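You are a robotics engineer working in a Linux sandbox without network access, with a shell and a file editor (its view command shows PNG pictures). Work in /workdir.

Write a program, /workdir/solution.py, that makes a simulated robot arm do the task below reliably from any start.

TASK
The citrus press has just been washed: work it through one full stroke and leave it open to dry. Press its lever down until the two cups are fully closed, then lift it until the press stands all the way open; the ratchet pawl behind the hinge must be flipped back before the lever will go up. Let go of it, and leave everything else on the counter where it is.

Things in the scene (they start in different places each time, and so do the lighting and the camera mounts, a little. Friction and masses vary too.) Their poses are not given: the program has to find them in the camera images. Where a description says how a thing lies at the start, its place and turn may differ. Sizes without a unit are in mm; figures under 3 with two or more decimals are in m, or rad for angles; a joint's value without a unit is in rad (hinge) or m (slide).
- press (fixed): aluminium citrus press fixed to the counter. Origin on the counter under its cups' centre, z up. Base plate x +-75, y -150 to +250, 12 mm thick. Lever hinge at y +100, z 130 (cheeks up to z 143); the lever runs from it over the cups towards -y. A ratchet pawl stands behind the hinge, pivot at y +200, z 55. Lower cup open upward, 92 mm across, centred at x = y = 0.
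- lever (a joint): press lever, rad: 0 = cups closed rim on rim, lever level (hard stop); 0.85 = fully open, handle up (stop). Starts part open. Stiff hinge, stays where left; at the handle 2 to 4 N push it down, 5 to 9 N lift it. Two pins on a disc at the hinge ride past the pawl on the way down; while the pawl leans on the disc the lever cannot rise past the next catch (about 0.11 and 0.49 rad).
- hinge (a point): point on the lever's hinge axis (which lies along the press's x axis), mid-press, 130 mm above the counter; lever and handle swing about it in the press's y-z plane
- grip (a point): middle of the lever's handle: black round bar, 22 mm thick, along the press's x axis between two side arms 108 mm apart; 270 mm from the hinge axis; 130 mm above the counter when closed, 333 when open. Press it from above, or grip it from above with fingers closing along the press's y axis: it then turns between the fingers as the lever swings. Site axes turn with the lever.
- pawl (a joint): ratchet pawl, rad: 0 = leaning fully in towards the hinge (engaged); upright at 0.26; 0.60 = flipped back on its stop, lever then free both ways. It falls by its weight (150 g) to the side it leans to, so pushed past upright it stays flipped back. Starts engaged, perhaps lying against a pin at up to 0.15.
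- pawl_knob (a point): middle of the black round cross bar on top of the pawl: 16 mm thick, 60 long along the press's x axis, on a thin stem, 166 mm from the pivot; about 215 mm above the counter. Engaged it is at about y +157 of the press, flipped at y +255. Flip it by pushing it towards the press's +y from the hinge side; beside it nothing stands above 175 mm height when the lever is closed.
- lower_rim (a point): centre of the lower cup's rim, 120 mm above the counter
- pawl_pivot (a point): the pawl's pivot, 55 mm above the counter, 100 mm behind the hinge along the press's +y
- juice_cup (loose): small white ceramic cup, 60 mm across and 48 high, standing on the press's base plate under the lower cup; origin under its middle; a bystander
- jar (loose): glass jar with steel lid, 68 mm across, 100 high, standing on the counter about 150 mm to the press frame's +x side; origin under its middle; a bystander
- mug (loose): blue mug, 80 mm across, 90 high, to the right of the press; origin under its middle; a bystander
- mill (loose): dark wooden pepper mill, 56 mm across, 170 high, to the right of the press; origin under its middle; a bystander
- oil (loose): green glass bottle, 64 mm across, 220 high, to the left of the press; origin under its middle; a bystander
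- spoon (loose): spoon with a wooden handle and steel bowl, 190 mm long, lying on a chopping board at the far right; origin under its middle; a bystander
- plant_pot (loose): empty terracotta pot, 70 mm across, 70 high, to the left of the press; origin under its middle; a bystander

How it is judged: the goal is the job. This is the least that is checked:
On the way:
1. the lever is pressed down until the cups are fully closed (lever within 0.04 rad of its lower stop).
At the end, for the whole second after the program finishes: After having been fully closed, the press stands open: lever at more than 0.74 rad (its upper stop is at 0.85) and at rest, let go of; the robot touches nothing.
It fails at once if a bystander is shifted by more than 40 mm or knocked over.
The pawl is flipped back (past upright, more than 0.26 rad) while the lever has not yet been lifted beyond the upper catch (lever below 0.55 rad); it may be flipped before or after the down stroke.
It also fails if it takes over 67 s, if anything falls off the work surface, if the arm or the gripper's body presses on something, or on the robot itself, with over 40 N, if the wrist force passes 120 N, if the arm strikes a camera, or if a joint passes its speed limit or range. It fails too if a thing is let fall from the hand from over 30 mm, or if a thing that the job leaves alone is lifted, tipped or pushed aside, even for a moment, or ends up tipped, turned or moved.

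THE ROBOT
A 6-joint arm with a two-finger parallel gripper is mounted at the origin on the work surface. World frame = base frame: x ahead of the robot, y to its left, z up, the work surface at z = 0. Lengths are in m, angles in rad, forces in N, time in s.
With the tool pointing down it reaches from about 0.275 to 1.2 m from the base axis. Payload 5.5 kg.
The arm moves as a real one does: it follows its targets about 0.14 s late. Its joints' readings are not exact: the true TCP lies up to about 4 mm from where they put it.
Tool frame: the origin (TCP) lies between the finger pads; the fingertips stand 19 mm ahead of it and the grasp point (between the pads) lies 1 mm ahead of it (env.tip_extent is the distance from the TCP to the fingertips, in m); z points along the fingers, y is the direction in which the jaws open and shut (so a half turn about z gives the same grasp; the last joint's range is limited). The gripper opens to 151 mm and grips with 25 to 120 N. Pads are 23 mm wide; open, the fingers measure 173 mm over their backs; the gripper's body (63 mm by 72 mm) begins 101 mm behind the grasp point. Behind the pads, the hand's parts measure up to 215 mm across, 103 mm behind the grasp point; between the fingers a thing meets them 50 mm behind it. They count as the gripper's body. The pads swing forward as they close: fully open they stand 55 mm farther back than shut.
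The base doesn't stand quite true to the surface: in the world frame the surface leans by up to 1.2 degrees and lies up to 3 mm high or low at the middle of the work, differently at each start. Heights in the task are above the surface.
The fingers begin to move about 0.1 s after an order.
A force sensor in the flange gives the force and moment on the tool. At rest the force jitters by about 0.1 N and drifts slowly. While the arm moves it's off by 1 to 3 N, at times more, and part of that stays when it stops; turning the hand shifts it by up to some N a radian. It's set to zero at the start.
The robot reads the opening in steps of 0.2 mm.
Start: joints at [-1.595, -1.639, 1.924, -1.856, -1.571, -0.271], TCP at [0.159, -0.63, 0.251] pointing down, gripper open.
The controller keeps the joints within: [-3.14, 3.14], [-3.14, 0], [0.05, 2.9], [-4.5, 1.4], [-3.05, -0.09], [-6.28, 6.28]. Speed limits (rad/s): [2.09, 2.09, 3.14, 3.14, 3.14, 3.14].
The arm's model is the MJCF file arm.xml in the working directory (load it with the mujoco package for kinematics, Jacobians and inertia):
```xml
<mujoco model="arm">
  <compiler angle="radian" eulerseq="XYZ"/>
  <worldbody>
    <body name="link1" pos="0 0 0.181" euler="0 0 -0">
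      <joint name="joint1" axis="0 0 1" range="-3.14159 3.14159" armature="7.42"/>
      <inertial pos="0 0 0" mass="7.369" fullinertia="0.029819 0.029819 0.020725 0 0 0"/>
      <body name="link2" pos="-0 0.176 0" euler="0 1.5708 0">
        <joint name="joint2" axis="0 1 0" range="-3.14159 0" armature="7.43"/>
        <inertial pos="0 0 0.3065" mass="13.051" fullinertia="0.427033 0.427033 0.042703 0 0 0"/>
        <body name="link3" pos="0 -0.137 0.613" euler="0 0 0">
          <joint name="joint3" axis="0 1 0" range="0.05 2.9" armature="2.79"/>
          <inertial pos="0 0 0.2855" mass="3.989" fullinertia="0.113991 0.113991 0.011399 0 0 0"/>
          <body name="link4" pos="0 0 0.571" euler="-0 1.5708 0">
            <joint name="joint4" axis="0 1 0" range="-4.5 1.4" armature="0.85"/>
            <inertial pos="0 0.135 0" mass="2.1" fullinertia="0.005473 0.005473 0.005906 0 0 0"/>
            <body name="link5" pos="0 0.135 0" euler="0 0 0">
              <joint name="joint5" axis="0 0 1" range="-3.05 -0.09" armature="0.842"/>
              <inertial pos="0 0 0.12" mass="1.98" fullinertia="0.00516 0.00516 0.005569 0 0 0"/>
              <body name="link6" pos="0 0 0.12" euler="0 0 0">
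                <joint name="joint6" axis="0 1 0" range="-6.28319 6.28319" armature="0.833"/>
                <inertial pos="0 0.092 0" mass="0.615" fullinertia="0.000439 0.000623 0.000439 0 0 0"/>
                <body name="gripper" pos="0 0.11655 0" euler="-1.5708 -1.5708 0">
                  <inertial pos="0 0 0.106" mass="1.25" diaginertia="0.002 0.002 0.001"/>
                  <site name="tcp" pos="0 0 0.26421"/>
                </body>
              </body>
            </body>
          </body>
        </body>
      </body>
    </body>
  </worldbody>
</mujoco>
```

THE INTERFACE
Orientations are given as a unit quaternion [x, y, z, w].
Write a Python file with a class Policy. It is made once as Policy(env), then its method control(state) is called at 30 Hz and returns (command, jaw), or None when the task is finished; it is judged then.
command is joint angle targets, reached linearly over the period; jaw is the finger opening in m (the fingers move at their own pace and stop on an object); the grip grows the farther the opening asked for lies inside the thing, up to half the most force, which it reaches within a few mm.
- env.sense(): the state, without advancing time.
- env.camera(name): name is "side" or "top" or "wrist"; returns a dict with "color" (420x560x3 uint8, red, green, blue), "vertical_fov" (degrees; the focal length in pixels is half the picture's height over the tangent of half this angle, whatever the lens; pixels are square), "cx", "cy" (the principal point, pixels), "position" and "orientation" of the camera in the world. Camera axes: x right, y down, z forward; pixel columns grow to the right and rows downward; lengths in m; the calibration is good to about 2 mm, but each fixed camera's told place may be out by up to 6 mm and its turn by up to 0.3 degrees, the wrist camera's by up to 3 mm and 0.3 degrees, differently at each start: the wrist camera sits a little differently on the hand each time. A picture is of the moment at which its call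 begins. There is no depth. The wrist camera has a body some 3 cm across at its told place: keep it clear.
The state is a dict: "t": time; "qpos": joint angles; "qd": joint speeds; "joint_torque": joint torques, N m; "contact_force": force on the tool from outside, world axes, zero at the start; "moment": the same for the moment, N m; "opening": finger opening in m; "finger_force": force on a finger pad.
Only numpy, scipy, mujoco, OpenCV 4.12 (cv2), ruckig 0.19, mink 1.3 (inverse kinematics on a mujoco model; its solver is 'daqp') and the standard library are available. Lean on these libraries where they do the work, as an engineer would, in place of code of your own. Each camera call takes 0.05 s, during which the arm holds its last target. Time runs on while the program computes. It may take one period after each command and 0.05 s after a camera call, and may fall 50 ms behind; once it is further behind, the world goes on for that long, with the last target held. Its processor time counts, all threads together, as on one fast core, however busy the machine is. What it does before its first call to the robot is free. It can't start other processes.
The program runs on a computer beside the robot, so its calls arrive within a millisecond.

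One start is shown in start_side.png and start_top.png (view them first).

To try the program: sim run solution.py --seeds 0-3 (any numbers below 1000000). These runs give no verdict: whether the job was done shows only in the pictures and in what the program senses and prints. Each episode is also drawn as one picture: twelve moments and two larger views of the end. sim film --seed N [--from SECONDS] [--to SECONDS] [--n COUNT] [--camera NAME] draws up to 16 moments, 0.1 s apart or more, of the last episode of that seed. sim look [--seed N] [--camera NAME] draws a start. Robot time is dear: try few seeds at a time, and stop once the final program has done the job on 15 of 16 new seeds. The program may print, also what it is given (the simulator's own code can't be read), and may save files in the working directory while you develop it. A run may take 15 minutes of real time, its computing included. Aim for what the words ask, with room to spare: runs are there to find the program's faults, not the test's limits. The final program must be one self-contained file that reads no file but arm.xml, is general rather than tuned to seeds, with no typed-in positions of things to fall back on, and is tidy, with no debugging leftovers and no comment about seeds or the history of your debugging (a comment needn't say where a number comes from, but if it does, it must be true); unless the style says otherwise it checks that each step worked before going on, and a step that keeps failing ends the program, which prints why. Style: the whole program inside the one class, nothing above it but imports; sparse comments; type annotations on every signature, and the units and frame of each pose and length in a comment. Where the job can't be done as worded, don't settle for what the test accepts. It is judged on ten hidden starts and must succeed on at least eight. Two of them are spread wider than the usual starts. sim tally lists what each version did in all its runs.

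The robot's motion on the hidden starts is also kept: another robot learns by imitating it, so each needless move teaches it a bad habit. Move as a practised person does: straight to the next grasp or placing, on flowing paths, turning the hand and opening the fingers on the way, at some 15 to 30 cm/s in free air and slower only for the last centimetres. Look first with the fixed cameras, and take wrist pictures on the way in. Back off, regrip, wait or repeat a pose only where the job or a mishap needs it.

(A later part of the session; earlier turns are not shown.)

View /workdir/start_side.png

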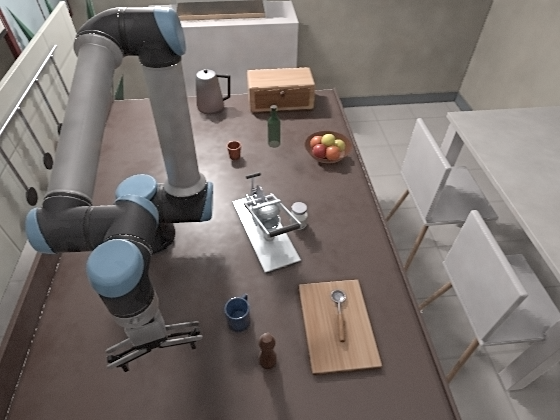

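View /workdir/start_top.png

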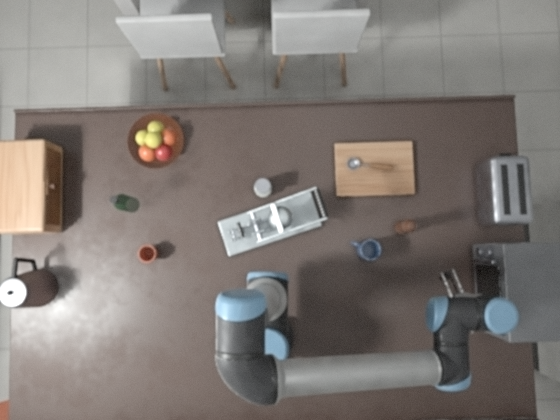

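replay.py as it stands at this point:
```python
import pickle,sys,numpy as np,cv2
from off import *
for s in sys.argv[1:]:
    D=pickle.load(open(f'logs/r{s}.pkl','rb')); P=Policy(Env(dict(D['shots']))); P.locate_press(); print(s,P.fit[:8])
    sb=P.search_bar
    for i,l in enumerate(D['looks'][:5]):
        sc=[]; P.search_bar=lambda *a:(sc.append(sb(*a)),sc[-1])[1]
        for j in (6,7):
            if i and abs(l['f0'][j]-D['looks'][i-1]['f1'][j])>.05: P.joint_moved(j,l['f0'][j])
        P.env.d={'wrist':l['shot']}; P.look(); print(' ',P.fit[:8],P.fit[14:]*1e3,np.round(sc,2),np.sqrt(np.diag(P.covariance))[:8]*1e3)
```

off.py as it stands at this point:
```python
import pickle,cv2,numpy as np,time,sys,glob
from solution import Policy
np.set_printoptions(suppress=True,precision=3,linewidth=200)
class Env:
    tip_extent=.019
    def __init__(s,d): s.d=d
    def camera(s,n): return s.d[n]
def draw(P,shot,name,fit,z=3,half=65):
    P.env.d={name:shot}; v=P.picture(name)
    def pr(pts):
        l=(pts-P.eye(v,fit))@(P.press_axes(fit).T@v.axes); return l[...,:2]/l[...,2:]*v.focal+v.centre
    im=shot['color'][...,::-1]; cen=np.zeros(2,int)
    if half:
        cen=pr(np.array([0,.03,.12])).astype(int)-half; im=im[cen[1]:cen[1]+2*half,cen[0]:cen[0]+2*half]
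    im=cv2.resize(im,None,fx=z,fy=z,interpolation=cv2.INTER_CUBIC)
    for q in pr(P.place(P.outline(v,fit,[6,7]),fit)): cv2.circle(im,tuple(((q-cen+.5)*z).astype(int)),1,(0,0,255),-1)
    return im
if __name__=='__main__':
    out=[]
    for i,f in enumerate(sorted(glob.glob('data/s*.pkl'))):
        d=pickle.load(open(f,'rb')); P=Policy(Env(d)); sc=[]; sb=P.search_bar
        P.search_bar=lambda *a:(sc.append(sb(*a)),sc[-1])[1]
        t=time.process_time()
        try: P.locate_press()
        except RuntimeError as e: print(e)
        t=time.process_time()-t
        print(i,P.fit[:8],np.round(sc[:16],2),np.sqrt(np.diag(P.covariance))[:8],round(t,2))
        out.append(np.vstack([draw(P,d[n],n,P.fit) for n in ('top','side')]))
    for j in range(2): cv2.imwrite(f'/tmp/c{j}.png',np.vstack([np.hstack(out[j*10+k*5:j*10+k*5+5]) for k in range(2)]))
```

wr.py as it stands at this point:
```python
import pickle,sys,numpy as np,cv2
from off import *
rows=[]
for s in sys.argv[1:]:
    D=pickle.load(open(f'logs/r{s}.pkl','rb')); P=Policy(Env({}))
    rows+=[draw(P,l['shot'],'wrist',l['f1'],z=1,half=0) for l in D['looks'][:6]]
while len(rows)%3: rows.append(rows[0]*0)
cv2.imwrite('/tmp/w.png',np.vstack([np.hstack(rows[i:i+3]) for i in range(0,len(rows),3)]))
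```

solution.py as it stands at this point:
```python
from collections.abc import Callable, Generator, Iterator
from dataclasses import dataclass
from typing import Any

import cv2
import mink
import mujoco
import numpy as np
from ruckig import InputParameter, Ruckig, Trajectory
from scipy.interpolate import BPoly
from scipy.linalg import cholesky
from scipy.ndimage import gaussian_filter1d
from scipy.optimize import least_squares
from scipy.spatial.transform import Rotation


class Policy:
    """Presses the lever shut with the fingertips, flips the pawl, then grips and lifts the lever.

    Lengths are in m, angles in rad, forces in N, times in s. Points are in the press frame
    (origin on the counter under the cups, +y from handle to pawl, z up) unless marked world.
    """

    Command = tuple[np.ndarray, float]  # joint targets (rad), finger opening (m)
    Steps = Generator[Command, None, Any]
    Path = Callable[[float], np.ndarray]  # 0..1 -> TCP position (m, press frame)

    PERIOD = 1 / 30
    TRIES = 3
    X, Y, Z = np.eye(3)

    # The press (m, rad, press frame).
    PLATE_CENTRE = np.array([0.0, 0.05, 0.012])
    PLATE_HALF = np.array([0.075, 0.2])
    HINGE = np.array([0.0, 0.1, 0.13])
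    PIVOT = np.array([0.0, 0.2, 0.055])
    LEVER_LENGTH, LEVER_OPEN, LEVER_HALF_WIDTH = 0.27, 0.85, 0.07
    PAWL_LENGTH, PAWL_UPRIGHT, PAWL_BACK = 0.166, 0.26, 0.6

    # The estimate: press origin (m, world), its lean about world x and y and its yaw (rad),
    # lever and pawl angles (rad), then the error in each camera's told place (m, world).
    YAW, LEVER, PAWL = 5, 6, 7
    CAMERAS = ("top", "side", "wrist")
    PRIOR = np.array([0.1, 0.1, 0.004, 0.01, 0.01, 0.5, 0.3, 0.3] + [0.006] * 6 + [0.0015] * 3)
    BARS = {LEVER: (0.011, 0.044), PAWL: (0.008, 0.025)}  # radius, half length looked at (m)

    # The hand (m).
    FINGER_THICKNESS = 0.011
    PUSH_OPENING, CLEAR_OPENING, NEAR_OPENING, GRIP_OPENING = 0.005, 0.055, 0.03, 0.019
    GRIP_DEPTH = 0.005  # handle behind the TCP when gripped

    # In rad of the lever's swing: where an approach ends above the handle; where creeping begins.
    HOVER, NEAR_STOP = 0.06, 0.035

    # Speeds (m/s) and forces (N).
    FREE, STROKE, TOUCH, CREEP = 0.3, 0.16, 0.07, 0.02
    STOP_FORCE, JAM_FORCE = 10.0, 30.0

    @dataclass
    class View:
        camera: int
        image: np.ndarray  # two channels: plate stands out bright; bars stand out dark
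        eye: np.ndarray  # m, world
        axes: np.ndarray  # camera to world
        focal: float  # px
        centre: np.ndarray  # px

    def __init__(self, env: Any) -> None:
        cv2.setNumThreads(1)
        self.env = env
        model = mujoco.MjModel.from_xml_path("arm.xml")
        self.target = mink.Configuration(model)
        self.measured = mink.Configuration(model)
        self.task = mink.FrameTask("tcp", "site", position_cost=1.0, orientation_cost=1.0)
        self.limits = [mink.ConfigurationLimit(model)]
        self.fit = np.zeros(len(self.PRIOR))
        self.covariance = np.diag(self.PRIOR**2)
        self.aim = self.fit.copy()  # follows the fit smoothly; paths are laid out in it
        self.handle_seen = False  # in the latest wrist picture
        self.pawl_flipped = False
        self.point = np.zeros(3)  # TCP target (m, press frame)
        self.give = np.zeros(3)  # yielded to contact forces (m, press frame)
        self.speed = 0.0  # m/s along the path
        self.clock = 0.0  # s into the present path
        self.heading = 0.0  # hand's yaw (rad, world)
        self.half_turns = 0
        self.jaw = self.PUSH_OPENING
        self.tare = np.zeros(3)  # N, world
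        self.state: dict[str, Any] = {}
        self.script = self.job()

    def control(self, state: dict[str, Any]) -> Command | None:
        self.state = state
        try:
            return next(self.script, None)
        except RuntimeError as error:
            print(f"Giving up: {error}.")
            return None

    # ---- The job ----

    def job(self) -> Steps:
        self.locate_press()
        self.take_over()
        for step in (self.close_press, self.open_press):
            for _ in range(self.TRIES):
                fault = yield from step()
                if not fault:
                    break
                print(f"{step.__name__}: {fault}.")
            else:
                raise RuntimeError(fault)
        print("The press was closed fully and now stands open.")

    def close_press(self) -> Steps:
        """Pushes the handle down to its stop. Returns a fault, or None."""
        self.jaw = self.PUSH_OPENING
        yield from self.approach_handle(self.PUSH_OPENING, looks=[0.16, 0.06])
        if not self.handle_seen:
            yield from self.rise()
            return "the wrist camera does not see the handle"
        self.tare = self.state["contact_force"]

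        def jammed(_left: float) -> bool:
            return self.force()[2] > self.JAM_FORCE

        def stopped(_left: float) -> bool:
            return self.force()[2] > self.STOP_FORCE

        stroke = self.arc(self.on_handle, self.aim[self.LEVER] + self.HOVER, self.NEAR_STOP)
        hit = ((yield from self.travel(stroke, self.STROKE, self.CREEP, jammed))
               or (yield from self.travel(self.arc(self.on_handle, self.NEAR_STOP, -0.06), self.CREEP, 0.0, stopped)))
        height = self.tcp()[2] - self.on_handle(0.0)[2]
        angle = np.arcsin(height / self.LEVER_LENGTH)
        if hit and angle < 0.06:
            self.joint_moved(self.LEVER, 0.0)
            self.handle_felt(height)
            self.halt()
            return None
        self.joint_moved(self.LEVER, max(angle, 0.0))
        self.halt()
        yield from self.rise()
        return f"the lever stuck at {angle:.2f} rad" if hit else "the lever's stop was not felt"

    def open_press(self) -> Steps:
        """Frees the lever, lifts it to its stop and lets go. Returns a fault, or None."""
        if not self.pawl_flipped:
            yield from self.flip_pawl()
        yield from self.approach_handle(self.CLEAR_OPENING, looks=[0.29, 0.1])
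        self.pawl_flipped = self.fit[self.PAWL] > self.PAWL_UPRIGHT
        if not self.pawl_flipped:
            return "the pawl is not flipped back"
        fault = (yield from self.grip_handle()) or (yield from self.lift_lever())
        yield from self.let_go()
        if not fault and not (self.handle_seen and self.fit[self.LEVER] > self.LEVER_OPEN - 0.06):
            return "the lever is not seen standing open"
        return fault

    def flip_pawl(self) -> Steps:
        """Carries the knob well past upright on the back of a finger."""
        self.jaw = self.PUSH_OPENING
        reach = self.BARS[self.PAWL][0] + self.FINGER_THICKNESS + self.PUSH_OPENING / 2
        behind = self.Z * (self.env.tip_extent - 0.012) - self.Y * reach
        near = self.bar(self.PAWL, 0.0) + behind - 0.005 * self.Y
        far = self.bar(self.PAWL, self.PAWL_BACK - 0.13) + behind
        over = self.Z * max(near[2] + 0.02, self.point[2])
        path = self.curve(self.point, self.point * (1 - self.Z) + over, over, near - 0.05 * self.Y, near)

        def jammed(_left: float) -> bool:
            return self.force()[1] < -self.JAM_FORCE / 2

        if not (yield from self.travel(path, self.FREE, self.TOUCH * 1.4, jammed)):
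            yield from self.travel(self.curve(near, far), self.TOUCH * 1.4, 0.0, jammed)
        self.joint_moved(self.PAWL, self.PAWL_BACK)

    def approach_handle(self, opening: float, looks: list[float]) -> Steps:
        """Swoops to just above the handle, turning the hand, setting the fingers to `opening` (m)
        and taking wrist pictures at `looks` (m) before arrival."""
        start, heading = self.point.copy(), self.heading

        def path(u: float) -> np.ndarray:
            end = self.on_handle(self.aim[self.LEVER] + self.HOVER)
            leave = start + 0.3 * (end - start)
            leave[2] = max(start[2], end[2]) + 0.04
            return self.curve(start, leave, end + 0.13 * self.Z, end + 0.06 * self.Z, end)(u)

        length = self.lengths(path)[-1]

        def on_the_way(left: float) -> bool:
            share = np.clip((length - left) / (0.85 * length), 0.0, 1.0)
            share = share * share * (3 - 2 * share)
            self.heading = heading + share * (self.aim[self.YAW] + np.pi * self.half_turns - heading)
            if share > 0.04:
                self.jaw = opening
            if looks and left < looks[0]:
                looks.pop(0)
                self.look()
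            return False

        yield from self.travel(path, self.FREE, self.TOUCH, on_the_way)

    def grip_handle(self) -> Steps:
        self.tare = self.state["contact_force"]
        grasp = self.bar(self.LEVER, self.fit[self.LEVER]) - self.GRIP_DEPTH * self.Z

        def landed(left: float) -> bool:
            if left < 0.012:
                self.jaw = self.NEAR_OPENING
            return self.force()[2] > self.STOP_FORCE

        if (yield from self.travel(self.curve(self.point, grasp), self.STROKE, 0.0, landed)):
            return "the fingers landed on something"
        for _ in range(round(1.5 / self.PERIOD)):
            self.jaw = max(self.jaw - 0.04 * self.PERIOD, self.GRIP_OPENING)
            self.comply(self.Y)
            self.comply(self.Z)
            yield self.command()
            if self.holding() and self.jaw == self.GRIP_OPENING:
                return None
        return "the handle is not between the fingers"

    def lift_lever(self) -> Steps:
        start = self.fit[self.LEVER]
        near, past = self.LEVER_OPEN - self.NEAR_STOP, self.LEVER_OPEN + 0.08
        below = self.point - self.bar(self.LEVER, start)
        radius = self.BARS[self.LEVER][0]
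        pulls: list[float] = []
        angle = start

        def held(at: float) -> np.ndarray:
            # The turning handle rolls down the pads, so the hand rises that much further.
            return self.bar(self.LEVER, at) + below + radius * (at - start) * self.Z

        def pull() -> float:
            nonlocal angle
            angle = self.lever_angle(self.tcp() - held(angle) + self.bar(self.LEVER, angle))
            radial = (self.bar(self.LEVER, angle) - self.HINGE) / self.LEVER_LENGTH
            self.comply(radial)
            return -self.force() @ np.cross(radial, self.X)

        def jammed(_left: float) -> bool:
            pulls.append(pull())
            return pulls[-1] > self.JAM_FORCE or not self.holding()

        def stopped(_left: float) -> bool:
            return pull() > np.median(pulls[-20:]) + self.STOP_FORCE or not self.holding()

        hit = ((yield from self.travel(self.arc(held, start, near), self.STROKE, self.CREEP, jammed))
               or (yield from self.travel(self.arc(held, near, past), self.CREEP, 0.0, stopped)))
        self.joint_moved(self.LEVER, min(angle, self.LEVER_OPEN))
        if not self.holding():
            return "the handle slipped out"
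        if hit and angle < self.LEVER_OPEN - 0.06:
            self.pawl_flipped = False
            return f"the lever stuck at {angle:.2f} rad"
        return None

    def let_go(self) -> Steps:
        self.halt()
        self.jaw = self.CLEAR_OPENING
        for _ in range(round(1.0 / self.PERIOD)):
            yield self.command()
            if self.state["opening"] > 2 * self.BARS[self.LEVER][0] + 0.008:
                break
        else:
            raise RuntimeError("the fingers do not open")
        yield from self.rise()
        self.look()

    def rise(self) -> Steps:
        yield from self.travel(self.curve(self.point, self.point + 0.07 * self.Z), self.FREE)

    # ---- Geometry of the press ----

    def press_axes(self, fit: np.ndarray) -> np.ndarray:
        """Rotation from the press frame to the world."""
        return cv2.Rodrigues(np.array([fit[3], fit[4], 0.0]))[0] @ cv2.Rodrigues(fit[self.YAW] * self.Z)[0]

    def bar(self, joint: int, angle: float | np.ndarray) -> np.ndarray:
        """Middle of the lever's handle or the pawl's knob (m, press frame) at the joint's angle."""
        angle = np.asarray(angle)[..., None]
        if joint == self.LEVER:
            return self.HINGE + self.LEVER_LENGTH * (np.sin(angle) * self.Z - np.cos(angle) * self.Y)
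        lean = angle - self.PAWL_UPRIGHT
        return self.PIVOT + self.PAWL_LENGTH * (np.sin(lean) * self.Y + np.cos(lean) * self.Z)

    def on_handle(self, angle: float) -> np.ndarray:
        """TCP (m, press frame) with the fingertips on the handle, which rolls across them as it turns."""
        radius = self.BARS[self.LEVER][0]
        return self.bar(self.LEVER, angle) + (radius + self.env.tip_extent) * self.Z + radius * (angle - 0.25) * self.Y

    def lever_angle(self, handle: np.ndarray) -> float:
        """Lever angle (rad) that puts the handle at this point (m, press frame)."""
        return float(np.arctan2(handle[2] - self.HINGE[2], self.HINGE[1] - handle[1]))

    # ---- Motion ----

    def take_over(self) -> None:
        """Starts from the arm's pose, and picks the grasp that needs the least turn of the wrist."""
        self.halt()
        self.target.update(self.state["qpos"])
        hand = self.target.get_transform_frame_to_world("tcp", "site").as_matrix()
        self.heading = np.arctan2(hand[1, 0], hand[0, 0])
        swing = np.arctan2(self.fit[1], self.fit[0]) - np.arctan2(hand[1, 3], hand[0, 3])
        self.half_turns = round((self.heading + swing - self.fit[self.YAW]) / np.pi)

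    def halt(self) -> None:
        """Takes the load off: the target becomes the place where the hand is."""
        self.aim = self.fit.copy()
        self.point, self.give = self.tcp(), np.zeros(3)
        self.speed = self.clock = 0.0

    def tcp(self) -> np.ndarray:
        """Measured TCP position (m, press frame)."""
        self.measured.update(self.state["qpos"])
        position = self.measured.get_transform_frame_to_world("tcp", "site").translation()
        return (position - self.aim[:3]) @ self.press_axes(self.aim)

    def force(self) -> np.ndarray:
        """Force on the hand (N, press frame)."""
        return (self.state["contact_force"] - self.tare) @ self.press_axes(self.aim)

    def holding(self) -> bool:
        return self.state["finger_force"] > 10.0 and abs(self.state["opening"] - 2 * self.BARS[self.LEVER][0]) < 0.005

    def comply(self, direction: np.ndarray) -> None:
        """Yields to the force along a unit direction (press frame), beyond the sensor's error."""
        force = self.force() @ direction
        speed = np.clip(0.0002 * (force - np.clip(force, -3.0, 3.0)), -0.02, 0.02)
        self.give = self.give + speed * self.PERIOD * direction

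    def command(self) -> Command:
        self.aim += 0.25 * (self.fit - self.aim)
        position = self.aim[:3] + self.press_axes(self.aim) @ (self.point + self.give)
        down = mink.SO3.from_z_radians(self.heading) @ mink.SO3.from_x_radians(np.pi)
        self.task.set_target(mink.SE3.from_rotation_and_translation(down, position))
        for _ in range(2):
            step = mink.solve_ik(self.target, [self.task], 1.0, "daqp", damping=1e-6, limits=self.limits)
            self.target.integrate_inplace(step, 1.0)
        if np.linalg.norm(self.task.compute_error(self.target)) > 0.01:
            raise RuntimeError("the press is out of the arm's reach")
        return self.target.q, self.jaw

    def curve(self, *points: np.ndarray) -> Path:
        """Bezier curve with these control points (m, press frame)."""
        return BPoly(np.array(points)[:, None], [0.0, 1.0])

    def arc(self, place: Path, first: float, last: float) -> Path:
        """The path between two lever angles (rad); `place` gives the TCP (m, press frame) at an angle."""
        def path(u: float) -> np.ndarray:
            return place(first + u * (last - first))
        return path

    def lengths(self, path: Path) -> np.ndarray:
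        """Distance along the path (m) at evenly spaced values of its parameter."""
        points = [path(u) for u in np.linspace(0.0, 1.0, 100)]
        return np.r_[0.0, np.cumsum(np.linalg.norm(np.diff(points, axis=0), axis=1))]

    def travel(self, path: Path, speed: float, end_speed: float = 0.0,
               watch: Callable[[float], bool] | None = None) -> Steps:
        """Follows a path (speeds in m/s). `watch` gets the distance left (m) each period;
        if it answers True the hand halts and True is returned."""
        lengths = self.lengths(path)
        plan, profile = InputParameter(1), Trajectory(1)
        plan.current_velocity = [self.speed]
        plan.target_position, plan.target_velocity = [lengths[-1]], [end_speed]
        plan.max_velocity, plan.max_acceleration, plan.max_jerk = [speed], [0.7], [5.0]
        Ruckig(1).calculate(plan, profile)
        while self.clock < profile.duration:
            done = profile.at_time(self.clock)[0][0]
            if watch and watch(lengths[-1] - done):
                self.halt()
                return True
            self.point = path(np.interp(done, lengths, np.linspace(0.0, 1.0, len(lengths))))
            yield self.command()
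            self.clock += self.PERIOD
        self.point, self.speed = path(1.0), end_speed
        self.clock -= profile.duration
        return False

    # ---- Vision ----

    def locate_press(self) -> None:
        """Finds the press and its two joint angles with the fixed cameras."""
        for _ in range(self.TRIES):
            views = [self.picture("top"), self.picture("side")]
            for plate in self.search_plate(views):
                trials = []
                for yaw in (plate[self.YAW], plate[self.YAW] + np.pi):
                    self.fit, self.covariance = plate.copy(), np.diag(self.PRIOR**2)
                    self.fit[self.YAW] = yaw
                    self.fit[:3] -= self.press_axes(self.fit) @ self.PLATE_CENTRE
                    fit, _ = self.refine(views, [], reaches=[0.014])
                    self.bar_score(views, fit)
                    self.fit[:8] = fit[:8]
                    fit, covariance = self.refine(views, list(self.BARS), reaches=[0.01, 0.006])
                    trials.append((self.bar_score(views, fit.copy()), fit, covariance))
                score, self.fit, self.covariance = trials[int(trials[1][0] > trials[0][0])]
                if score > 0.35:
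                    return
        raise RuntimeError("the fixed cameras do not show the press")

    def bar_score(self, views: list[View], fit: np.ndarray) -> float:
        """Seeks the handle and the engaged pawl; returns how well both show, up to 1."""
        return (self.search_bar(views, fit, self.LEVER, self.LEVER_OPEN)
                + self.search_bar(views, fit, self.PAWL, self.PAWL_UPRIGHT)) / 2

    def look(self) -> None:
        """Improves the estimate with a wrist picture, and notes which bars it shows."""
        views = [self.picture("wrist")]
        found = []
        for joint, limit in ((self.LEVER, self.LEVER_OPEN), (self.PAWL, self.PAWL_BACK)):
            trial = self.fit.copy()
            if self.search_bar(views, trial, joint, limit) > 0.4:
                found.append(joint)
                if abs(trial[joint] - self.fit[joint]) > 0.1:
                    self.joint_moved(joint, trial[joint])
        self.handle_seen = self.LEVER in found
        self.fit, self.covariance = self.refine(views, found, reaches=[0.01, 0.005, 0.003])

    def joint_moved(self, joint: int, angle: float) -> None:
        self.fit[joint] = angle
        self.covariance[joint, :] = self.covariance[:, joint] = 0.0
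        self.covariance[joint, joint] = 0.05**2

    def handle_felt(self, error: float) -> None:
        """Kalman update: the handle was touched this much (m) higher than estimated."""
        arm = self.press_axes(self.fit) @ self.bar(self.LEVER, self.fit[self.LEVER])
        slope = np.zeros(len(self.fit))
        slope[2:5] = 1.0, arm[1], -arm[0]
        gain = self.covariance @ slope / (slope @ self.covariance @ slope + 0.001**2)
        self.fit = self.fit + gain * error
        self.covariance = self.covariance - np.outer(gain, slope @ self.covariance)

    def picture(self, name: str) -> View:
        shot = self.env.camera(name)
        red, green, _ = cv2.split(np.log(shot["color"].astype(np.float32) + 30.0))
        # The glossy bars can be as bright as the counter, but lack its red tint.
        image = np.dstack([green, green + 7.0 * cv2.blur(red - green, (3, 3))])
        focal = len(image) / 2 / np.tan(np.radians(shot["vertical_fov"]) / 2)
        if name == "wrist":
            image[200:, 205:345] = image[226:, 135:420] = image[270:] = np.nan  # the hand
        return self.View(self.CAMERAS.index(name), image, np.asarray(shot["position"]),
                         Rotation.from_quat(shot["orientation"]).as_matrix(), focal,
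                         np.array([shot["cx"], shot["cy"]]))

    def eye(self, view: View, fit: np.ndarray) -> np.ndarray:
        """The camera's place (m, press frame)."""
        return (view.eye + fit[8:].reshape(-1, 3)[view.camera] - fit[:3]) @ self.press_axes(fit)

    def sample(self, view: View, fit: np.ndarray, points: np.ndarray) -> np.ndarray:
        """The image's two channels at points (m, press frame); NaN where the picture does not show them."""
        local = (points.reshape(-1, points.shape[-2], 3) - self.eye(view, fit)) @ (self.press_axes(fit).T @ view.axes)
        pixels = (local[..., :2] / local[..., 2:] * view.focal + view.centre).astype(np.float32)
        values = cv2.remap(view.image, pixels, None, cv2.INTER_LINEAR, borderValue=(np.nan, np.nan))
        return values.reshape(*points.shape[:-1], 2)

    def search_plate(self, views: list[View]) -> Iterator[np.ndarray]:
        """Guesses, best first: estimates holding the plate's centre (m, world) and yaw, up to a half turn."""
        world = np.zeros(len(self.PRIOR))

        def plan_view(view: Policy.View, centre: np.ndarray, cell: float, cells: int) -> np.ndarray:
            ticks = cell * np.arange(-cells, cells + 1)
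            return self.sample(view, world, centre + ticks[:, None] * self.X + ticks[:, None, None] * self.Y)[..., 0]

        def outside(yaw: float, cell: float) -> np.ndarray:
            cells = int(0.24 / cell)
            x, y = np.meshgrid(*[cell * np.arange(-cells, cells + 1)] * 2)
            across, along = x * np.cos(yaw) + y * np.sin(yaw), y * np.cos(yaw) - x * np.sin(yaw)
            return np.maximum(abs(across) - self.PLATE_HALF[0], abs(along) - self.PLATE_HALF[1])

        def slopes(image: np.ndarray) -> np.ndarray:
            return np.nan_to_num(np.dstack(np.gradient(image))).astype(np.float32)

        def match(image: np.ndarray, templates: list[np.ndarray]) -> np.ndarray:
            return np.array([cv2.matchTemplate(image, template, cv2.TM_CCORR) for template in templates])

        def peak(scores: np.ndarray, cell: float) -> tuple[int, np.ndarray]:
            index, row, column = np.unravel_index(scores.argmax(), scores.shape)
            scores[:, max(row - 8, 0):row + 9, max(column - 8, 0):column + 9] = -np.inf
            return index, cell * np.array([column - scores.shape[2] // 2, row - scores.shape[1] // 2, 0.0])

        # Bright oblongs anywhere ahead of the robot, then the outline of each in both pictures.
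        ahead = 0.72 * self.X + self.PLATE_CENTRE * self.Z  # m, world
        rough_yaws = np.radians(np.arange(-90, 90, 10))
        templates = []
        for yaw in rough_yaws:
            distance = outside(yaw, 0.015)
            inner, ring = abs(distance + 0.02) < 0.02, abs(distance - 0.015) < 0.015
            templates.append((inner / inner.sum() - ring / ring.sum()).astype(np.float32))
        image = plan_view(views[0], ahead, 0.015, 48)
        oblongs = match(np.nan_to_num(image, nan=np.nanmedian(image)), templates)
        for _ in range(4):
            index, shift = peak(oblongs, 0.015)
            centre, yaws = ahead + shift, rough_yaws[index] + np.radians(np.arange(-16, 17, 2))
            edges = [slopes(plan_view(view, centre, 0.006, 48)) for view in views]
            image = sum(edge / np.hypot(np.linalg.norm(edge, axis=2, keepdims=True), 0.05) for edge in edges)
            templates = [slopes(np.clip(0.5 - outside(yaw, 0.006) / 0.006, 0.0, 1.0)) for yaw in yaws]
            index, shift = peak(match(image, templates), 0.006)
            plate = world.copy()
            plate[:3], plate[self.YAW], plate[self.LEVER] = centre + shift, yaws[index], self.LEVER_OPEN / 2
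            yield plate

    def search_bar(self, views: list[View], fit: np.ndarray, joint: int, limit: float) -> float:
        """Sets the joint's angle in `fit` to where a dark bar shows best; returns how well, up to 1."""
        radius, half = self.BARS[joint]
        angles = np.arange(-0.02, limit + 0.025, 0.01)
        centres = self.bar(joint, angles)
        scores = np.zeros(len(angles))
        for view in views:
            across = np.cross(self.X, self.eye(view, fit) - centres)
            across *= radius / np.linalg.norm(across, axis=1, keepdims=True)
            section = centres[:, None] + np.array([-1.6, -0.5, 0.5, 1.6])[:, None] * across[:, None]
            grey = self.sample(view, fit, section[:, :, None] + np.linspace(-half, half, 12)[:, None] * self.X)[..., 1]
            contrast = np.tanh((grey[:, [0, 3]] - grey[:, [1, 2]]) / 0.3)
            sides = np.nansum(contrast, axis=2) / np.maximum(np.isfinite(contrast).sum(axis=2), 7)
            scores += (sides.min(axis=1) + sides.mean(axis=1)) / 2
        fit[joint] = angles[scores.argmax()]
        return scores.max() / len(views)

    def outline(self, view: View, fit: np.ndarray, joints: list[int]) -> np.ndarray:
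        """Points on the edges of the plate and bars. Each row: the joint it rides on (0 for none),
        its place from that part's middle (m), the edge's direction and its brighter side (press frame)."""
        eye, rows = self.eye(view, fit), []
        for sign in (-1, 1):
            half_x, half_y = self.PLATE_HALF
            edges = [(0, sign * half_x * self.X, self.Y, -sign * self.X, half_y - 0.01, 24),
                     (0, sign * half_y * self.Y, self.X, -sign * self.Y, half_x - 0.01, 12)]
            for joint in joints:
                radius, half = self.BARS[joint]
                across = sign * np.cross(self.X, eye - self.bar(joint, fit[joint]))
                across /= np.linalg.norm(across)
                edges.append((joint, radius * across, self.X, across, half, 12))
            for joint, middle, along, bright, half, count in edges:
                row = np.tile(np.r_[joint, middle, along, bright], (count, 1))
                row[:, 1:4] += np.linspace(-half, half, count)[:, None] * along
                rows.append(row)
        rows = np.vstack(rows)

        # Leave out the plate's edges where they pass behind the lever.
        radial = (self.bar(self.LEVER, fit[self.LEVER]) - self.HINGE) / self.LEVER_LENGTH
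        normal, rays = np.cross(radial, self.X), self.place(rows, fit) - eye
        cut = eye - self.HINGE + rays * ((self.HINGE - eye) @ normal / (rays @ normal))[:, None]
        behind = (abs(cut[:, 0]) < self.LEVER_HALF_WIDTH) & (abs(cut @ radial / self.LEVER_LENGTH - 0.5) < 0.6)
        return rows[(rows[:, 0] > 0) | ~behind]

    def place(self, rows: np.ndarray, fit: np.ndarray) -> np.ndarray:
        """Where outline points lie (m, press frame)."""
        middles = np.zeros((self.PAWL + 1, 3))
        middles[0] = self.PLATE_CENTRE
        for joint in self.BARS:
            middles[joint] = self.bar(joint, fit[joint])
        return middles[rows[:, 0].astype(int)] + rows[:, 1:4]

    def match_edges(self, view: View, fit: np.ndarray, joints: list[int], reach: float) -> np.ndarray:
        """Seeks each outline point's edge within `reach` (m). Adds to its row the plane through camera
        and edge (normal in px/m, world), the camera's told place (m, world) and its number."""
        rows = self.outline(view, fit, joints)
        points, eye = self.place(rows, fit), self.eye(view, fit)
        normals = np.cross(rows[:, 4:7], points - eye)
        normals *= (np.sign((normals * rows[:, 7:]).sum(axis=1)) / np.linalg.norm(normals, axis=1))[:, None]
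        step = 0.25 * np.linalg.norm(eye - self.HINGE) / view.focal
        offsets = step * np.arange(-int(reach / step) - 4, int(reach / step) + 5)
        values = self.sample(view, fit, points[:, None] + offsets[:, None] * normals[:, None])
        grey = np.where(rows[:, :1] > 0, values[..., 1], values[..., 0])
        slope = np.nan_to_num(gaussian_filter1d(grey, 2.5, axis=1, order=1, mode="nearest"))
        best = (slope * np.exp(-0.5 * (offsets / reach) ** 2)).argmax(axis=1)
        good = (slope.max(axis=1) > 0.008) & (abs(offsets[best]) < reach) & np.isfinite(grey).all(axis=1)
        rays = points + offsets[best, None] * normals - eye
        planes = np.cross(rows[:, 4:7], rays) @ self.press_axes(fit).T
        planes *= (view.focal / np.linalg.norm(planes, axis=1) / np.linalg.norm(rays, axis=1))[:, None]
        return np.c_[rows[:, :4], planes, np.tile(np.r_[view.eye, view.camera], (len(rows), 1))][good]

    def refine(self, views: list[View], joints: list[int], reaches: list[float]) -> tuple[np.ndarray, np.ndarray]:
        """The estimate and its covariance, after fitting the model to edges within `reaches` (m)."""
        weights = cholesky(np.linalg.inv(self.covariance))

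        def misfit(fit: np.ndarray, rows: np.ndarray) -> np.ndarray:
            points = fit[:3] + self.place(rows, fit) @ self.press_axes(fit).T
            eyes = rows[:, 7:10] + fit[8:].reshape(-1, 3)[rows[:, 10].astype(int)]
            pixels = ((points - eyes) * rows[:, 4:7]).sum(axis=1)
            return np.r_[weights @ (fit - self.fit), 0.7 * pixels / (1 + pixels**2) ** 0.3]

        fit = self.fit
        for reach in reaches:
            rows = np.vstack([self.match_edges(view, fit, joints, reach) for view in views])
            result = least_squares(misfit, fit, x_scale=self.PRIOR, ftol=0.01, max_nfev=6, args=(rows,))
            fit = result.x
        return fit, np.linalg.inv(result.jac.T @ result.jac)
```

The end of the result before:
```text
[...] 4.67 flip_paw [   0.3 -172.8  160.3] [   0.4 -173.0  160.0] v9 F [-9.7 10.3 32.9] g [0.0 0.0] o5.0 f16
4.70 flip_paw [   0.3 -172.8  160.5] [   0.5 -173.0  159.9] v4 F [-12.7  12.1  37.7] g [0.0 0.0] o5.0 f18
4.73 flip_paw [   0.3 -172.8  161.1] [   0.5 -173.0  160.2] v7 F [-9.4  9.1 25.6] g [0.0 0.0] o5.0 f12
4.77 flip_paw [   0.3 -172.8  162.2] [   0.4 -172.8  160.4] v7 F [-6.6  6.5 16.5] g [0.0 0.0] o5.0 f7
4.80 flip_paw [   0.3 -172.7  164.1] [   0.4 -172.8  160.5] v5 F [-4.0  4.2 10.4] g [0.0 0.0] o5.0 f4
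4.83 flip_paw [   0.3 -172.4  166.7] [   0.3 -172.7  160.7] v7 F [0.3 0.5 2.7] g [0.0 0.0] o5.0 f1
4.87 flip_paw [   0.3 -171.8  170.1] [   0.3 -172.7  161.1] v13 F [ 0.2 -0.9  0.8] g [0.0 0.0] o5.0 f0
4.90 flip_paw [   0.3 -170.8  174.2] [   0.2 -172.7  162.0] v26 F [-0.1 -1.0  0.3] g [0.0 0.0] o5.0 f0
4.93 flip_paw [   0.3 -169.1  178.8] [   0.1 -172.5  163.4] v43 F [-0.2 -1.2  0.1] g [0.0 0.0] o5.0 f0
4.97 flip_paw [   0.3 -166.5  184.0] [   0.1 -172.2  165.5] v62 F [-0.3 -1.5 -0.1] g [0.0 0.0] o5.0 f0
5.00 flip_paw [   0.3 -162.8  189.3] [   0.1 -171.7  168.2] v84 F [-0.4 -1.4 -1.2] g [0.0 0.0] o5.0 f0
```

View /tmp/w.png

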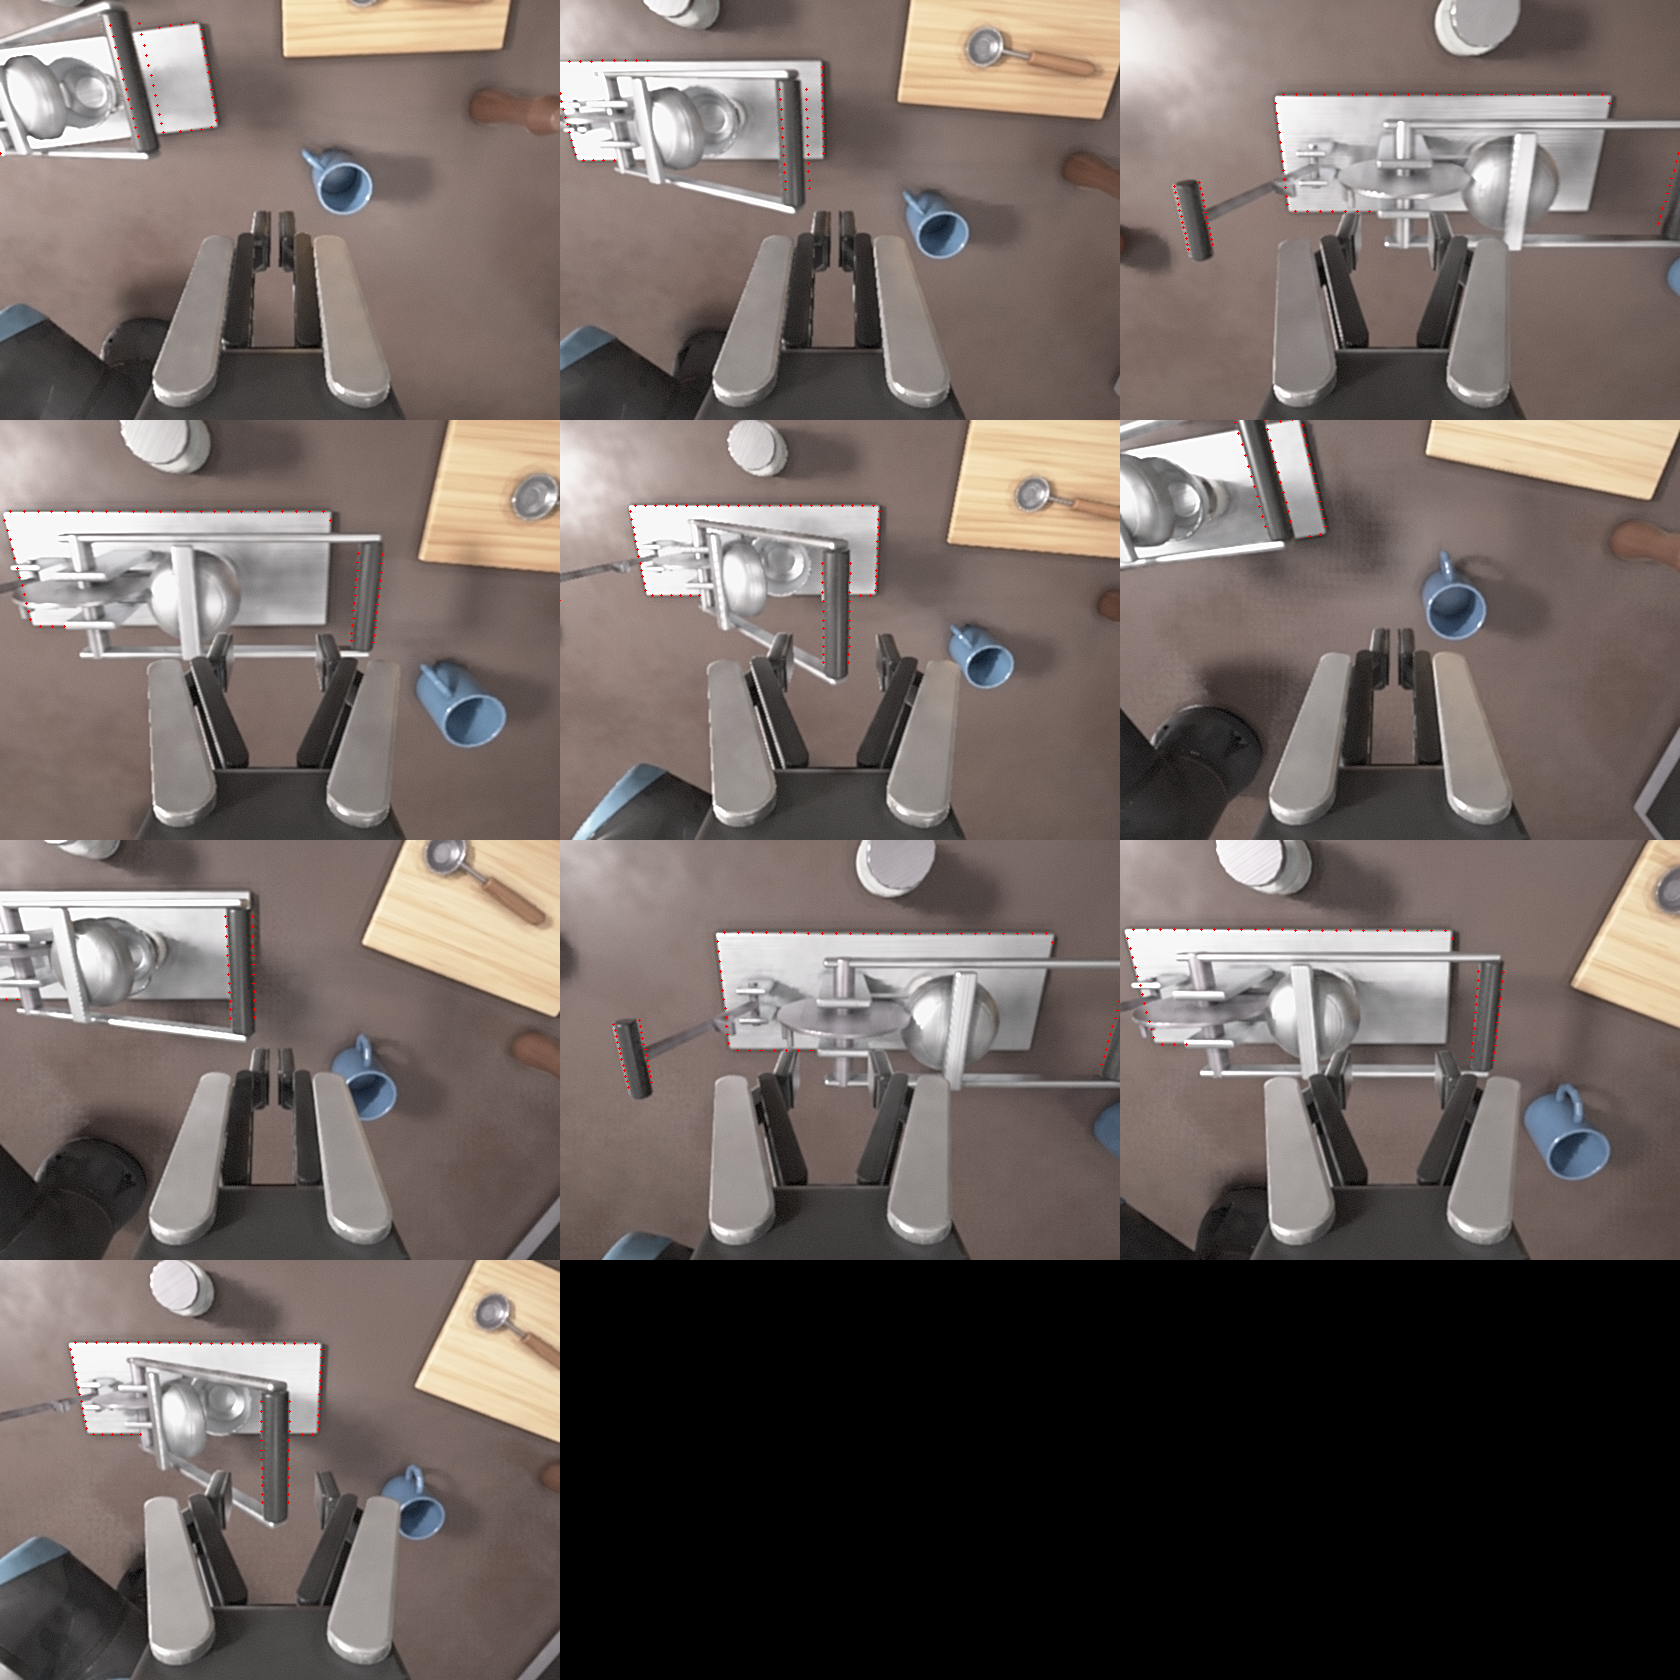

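```bash
cd /workdir; python - <<'E'
t=open('solution.py').read()
def rep(a,b):
    global t
    assert t.count(a)>=1,a
    t=t.replace(a,b)
a=t.index("    def locate_press"); b=t.index("    def handle_felt")
t=t[:a]+'''    def locate_press(self) -> None:
        """Finds the press and its two joint angles with the fixed cameras."""
        for _ in range(self.TRIES):
            views = [self.picture("top"), self.picture("side")]
            fits = []
            for centre, yaw in self.search_plate(views):
                fits += [self.fit_press(views, centre, yaw), self.fit_press(views, centre, yaw + np.pi)]
                if max(fit[0] for fit in fits) > 0.5:
                    break
            score, self.fit, self.covariance = max(fits, key=itemgetter(0))
            if score > 0.3:
                return
        raise RuntimeError("the fixed cameras do not show the press")

    def fit_press(self, views: list[View], centre: np.ndarray, yaw: float) -> tuple[float, np.ndarray, np.ndarray]:
        """From the plate's rough centre (m, world) and yaw (rad): a score, an estimate and its covariance."""
        guess, covariance = np.zeros(len(self.PRIOR)), np.diag(self.PRIOR**2)
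        guess[self.YAW], guess[self.LEVER] = yaw, self.LEVER_OPEN / 2
        guess[:3] = centre - self.press_axes(guess) @ self.PLATE_CENTRE
        fit, _ = self.refine(views, guess, covariance, [], reaches=[0.014])
        for joint, limit in ((self.LEVER, self.LEVER_OPEN), (self.PAWL, self.PAWL_UPRIGHT)):
            angles = np.arange(-0.02, limit, 0.01)
            fit[joint] = guess[joint] = angles[self.bar_scores(views, fit, joint, angles).argmax()]
        fit, covariance = self.refine(views, guess, covariance, list(self.BARS), reaches=[0.01, 0.006], start=fit)
        return np.mean([self.bar_scores(views, fit, joint, fit[[joint]]) for joint in self.BARS]), fit, covariance

    def look(self) -> None:
        """Improves the estimate with a wrist picture."""
        views = [self.picture("wrist")]
        found = []
        for joint, limit in ((self.LEVER, self.LEVER_OPEN), (self.PAWL, self.PAWL_BACK)):
            angles = np.r_[self.fit[joint], np.arange(-0.02, limit + 0.03, 0.01)]
            scores = self.bar_scores(views, self.fit, joint, angles)
            if scores.max() > 0.45:
                found.append(joint)
                if scores.max() > scores[0] + 0.2:
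                    self.set_angle(joint, angles[scores.argmax()])
        self.handle_seen = self.LEVER in found
        self.fit, self.covariance = self.refine(views, self.fit, self.covariance, found, reaches=[0.01, 0.005, 0.003])

    def set_angle(self, joint: int, angle: float, doubt: float = 0.05) -> None:
        """Replaces a joint's estimated angle (rad), good to about `doubt` (rad)."""
        self.fit[joint] = angle
        self.covariance[joint, :] = self.covariance[:, joint] = 0.0
        self.covariance[joint, joint] = doubt**2

'''+t[b:]
rep("self.joint_moved(self.LEVER, 0.0)","self.set_angle(self.LEVER, 0.0, doubt=0.003)")
rep("joint_moved","set_angle")
rep("from typing","from operator import itemgetter\nfrom typing")
a=t.index('        if name == "wrist":'); b=t.index("    def eye(")
t=t[:a]+'''        view = self.View(self.CAMERAS.index(name), image, np.array(shot["position"]),
                         Rotation.from_quat(shot["orientation"]).as_matrix(), focal,
                         np.array([shot["cx"], shot["cy"]]))
        if name == "wrist":
            if self.mount_error is None:
                self.mount_error = self.finger_offset(view)
            view.eye -= self.mount_error * view.axes[:, 0]
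            image[200:, 205:345] = image[226:, 135:420] = image[270:] = np.nan  # the hand
        return view

    def finger_offset(self, view: View) -> float:
        """How far (m, wrist camera's x) the shut fingers' mirror line shows from where the TCP should."""
        tcp = (self.aim[:3] + self.press_axes(self.aim) @ self.tcp() - view.eye) @ view.axes
        expected = tcp[:2] / tcp[2] * view.focal + view.centre
        column, row = np.round(expected).astype(int)
        edges = cv2.Sobel(view.image[row - 23:row + 27, column - 50:column + 51, 0], cv2.CV_32F, 1, 0)
        likeness = cv2.matchTemplate(edges, -edges[:, 14:-14][:, ::-1], cv2.TM_CCORR_NORMED)[0]
        if likeness.max() < 0.25:
            return 0.0
        return (column + (likeness.argmax() - 14) / 2 - expected[0]) * tcp[2] / view.focal

'''+t[b:]
rep("        self.pawl_flipped = False\n        self.point","        self.pawl_flipped = False\n        self.mount_error: float | None = None  # m, along the wrist camera's x\n        self.point")
rep('''-> Iterator[np.ndarray]:
        """Guesses, best first: estimates holding the plate's centre (m, world) and yaw, up to a half turn."""''','''-> Iterator[tuple[np.ndarray, float]]:
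        """Guesses, best first, at the plate's centre (m, world) and its yaw (rad) up to a half turn."""''')
rep('''            plate = world.copy()
            plate[:3], plate[self.YAW], plate[self.LEVER] = centre + shift, yaws[index], self.LEVER_OPEN / 2
            yield plate
''','''            yield centre + shift, yaws[index]
''')
rep('''    def search_bar(self, views: list[View], fit: np.ndarray, joint: int, limit: float) -> float:
        """Sets the joint's angle in `fit` to where a dark bar shows best; returns how well, up to 1."""''','''    def bar_scores(self, views: list[View], fit: np.ndarray, joint: int, angles: np.ndarray) -> np.ndarray:
        """How clearly, up to 1, a dark bar shows at each of the joint's angles (rad)."""''')
rep("        angles = np.arange(-0.02, limit + 0.025, 0.01)\n        centres","        centres")
rep('''        fit[joint] = angles[scores.argmax()]
        return scores.max() / len(views)''','''        return scores / len(views)''')
rep('''    def refine(self, views: list[View], joints: list[int], reaches: list[float]) -> tuple[np.ndarray, np.ndarray]:''','''    def refine(self, views: list[View], prior: np.ndarray, covariance: np.ndarray, joints: list[int],
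               reaches: list[float], start: np.ndarray | None = None) -> tuple[np.ndarray, np.ndarray]:''')
rep("cholesky(np.linalg.inv(self.covariance))","cholesky(np.linalg.inv(covariance))")
rep("(fit - self.fit), 0.7","(fit - prior), 0.7")
rep("        fit = self.fit\n","        fit = prior if start is None else start\n")
rep("            self.comply(radial)\n","            self.comply(radial)\n            self.comply(self.X)\n")
rep("self.LEVER_OPEN - self.NEAR_STOP,","self.NEAR_OPEN,")
rep("self.NEAR_STOP","self.NEAR_SHUT")
rep('''    # In rad of the lever's swing: where an approach ends above the handle; where creeping begins.
    HOVER, NEAR_STOP = 0.06, 0.035''','''    HOVER = 0.07  # an approach ends this much of the lever's swing (rad) above the handle
    NEAR_SHUT, NEAR_OPEN = 0.045, 0.825  # lever angles (rad) from which the hand feels for the stops''')
rep("0.3, 0.16, 0.07, 0.02","0.3, 0.16, 0.07, 0.017")
open('solution.py','w').write(t)
t=open('logtail.txt').read()
rep("def search_bar(s,*a):\n        r=super().search_bar(*a); s.sc.append(round(float(r),2))","def bar_scores(s,*a):\n        r=super().bar_scores(*a); s.sc.append(round(float(r.max()),2))")
rep("joint_moved(s,j,a)","set_angle(s,j,a,**k)"); rep("joint_moved(j,a)","set_angle(j,a,**k)")
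rep("print('felt',round(e*1e3,1))","print('felt',round(e*1e3,1),'mount',round(s.mount_error*1e3,1))")
open('logtail.txt','w').write(t)
t=open('off.py').read()
rep("sb=P.search_bar","sb=P.fit_press"); rep("P.search_bar=","P.fit_press="); rep("np.round(sc[:16],2)","np.round([x[0] for x in sc],2)"); rep(",np.sqrt(np.diag(P.covariance))[:8]","")
rep("P.env.d={name:shot};","P.env.d={name:shot}; P.mount_error=P.mount_error or 0;")
open('off.py','w').write(t)
E
cat > replay.py <<'E'
import pickle,sys,numpy as np,cv2
from off import *
rows=[]
for s in sys.argv[1:]:
    D=pickle.load(open(f'logs/r{s}.pkl','rb')); P=Policy(Env(dict(D['shots']))); P.locate_press(); print(s,P.fit[:8])
    sb=P.bar_scores
    for i,l in enumerate(D['looks'][:2]):
        sc=[]; P.bar_scores=lambda *a:(sc.append(sb(*a)),sc[-1])[1]
        P.state=[x for x in D['log'] if x['t']==l['t']][0]
        P.env.d={'wrist':l['shot']}; P.look(); print(' ',P.fit[:8],round(P.mount_error*1e3,1),np.round([[x[0],x.max()] for x in sc],2).ravel())
        rows.append(draw(P,l['shot'],'wrist',P.fit,z=1,half=0)[:260,:330])
while len(rows)%4: rows.append(rows[0]*0)
cv2.imwrite('/tmp/w.png',np.vstack([np.hstack(rows[i:i+4]) for i in range(0,len(rows),4)]))
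E
python off.py; python replay.py 0 1 2 3 4 6
```

View /tmp/w.png

```text
0 [0.556 0.043 0.001 0.009 0.002 0.215 0.633 0.036] [0.71 0.25] 0.26
1 [ 0.509  0.086 -0.002 -0.003  0.    -0.104  0.433 -0.004] [0.73 0.22] 0.25
2 [ 0.531 -0.023  0.001  0.007  0.001  0.082  0.532  0.07 ] [0.68 0.33] 0.22
3 [ 0.454 -0.008 -0.001 -0.004 -0.002  0.342  0.346 -0.013] [0.62 0.12] 0.23
4 [ 0.583  0.012 -0.001 -0.003  0.002 -0.496  0.558  0.089] [0.86 0.3 ] 0.22
5 [ 0.599  0.033  0.001  0.005 -0.     0.071  0.307 -0.003] [0.84 0.1 ] 0.24
6 [ 0.475  0.063  0.002  0.003 -0.    -0.003  0.715  0.001] [0.59 0.39] 0.24
7 [ 0.611  0.019  0.002  0.008  0.001  0.035  0.411 -0.017] [0.69 0.09] 0.24
8 [ 0.515  0.126  0.    -0.001  0.001  0.557  0.661  0.027] [0.67 0.13] 0.23
9 [ 0.457  0.079 -0.    -0.001  0.     0.089  0.603  0.077] [0.82 0.28] 0.29
10 [ 0.457 -0.093  0.001  0.    -0.001 -0.422  0.502  0.083] [0.74 0.07] 0.26
11 [ 0.495  0.089 -0.    -0.003 -0.001  0.061  0.35  -0.016] [0.54 0.09] 0.28
12 [ 0.513  0.074  0.     0.002 -0.001 -0.382  0.453  0.079] [0.89 0.13] 0.27
13 [ 0.592  0.115 -0.     0.003  0.001  0.13   0.324  0.007] [0.8  0.14] 0.27
14 [ 0.585 -0.082 -0.001 -0.003  0.    -0.156  0.566  0.082] [0.64 0.33] 0.21
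15 [ 0.492  0.055 -0.     0.006 -0.002 -0.342  0.53   0.08 ] [0.83 0.33] 0.26
16 [ 0.642  0.06  -0.    -0.006 -0.003  0.411  0.553  0.089] [0.82 0.26] 0.23
17 [ 0.491 -0.028 -0.     0.005 -0.001 -0.041  0.37  -0.02 ] [0.78 0.22] 0.23
18 [ 0.58  -0.02   0.001  0.004 -0.007 -0.672  0.695 -0.006] [0.64 0.12] 0.24
19 [ 0.53   0.149  0.     0.004  0.     0.164  0.418 -0.013] [0.55 0.18] 0.24
0 [0.556 0.042 0.001 0.009 0.002 0.215 0.633 0.037]
  [0.555 0.041 0.    0.009 0.002 0.217 0.632 0.036] 1.9 [0.95 0.96 0.   0.  ]
  [ 0.554  0.041 -0.001  0.008  0.001  0.219  0.633  0.038] 1.9 [0.97 0.97 0.   0.  ]
1 [ 0.509  0.086 -0.001 -0.002  0.    -0.104  0.434 -0.002]
  [ 0.512  0.083 -0.002 -0.003  0.001 -0.103  0.435 -0.002] -1.3 [0.8 0.8 0.  0. ]
  [ 0.512  0.083 -0.002 -0.003  0.002 -0.101  0.435 -0.002] -1.3 [0.96 0.96 0.   0.  ]
2 [ 0.531 -0.024  0.001  0.007  0.001  0.082  0.532  0.07 ]
  [ 0.524 -0.027 -0.     0.007  0.001  0.08   0.529  0.068] 1.9 [0.91 0.91 0.   0.  ]
  [ 0.523 -0.027 -0.001  0.006  0.001  0.08   0.529  0.069] 1.9 [0.89 0.91 0.   0.  ]
3 [ 0.454 -0.008 -0.001 -0.004 -0.002  0.344  0.347 -0.012]
  [ 0.452 -0.003 -0.002 -0.003 -0.002  0.345  0.346 -0.012] 1.2 [0.85 0.85 0.   0.  ]
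  [ 0.453 -0.003 -0.003 -0.004 -0.004  0.342  0.345 -0.012] 1.2 [0.8  0.91 0.   0.  ]
4 [ 0.583  0.012 -0.001 -0.003  0.002 -0.496  0.557  0.09 ]
  [ 0.587  0.01  -0.001 -0.002  0.003 -0.493  0.565  0.094] 1.2 [0.93 0.95 0.   0.  ]
  [ 0.587  0.01  -0.001 -0.005  0.006 -0.492  0.559  0.092] 1.2 [0.64 0.96 0.   0.  ]
6 [ 0.475  0.063  0.002  0.003 -0.    -0.004  0.715  0.001]
  [ 0.473  0.064  0.003  0.003  0.001 -0.004  0.719  0.004] 1.9 [0.86 0.86 0.   0.  ]
  [ 0.473  0.063  0.003  0.001  0.003 -0.003  0.718  0.003] 1.9 [0.74 0.91 0.35 0.45]
```

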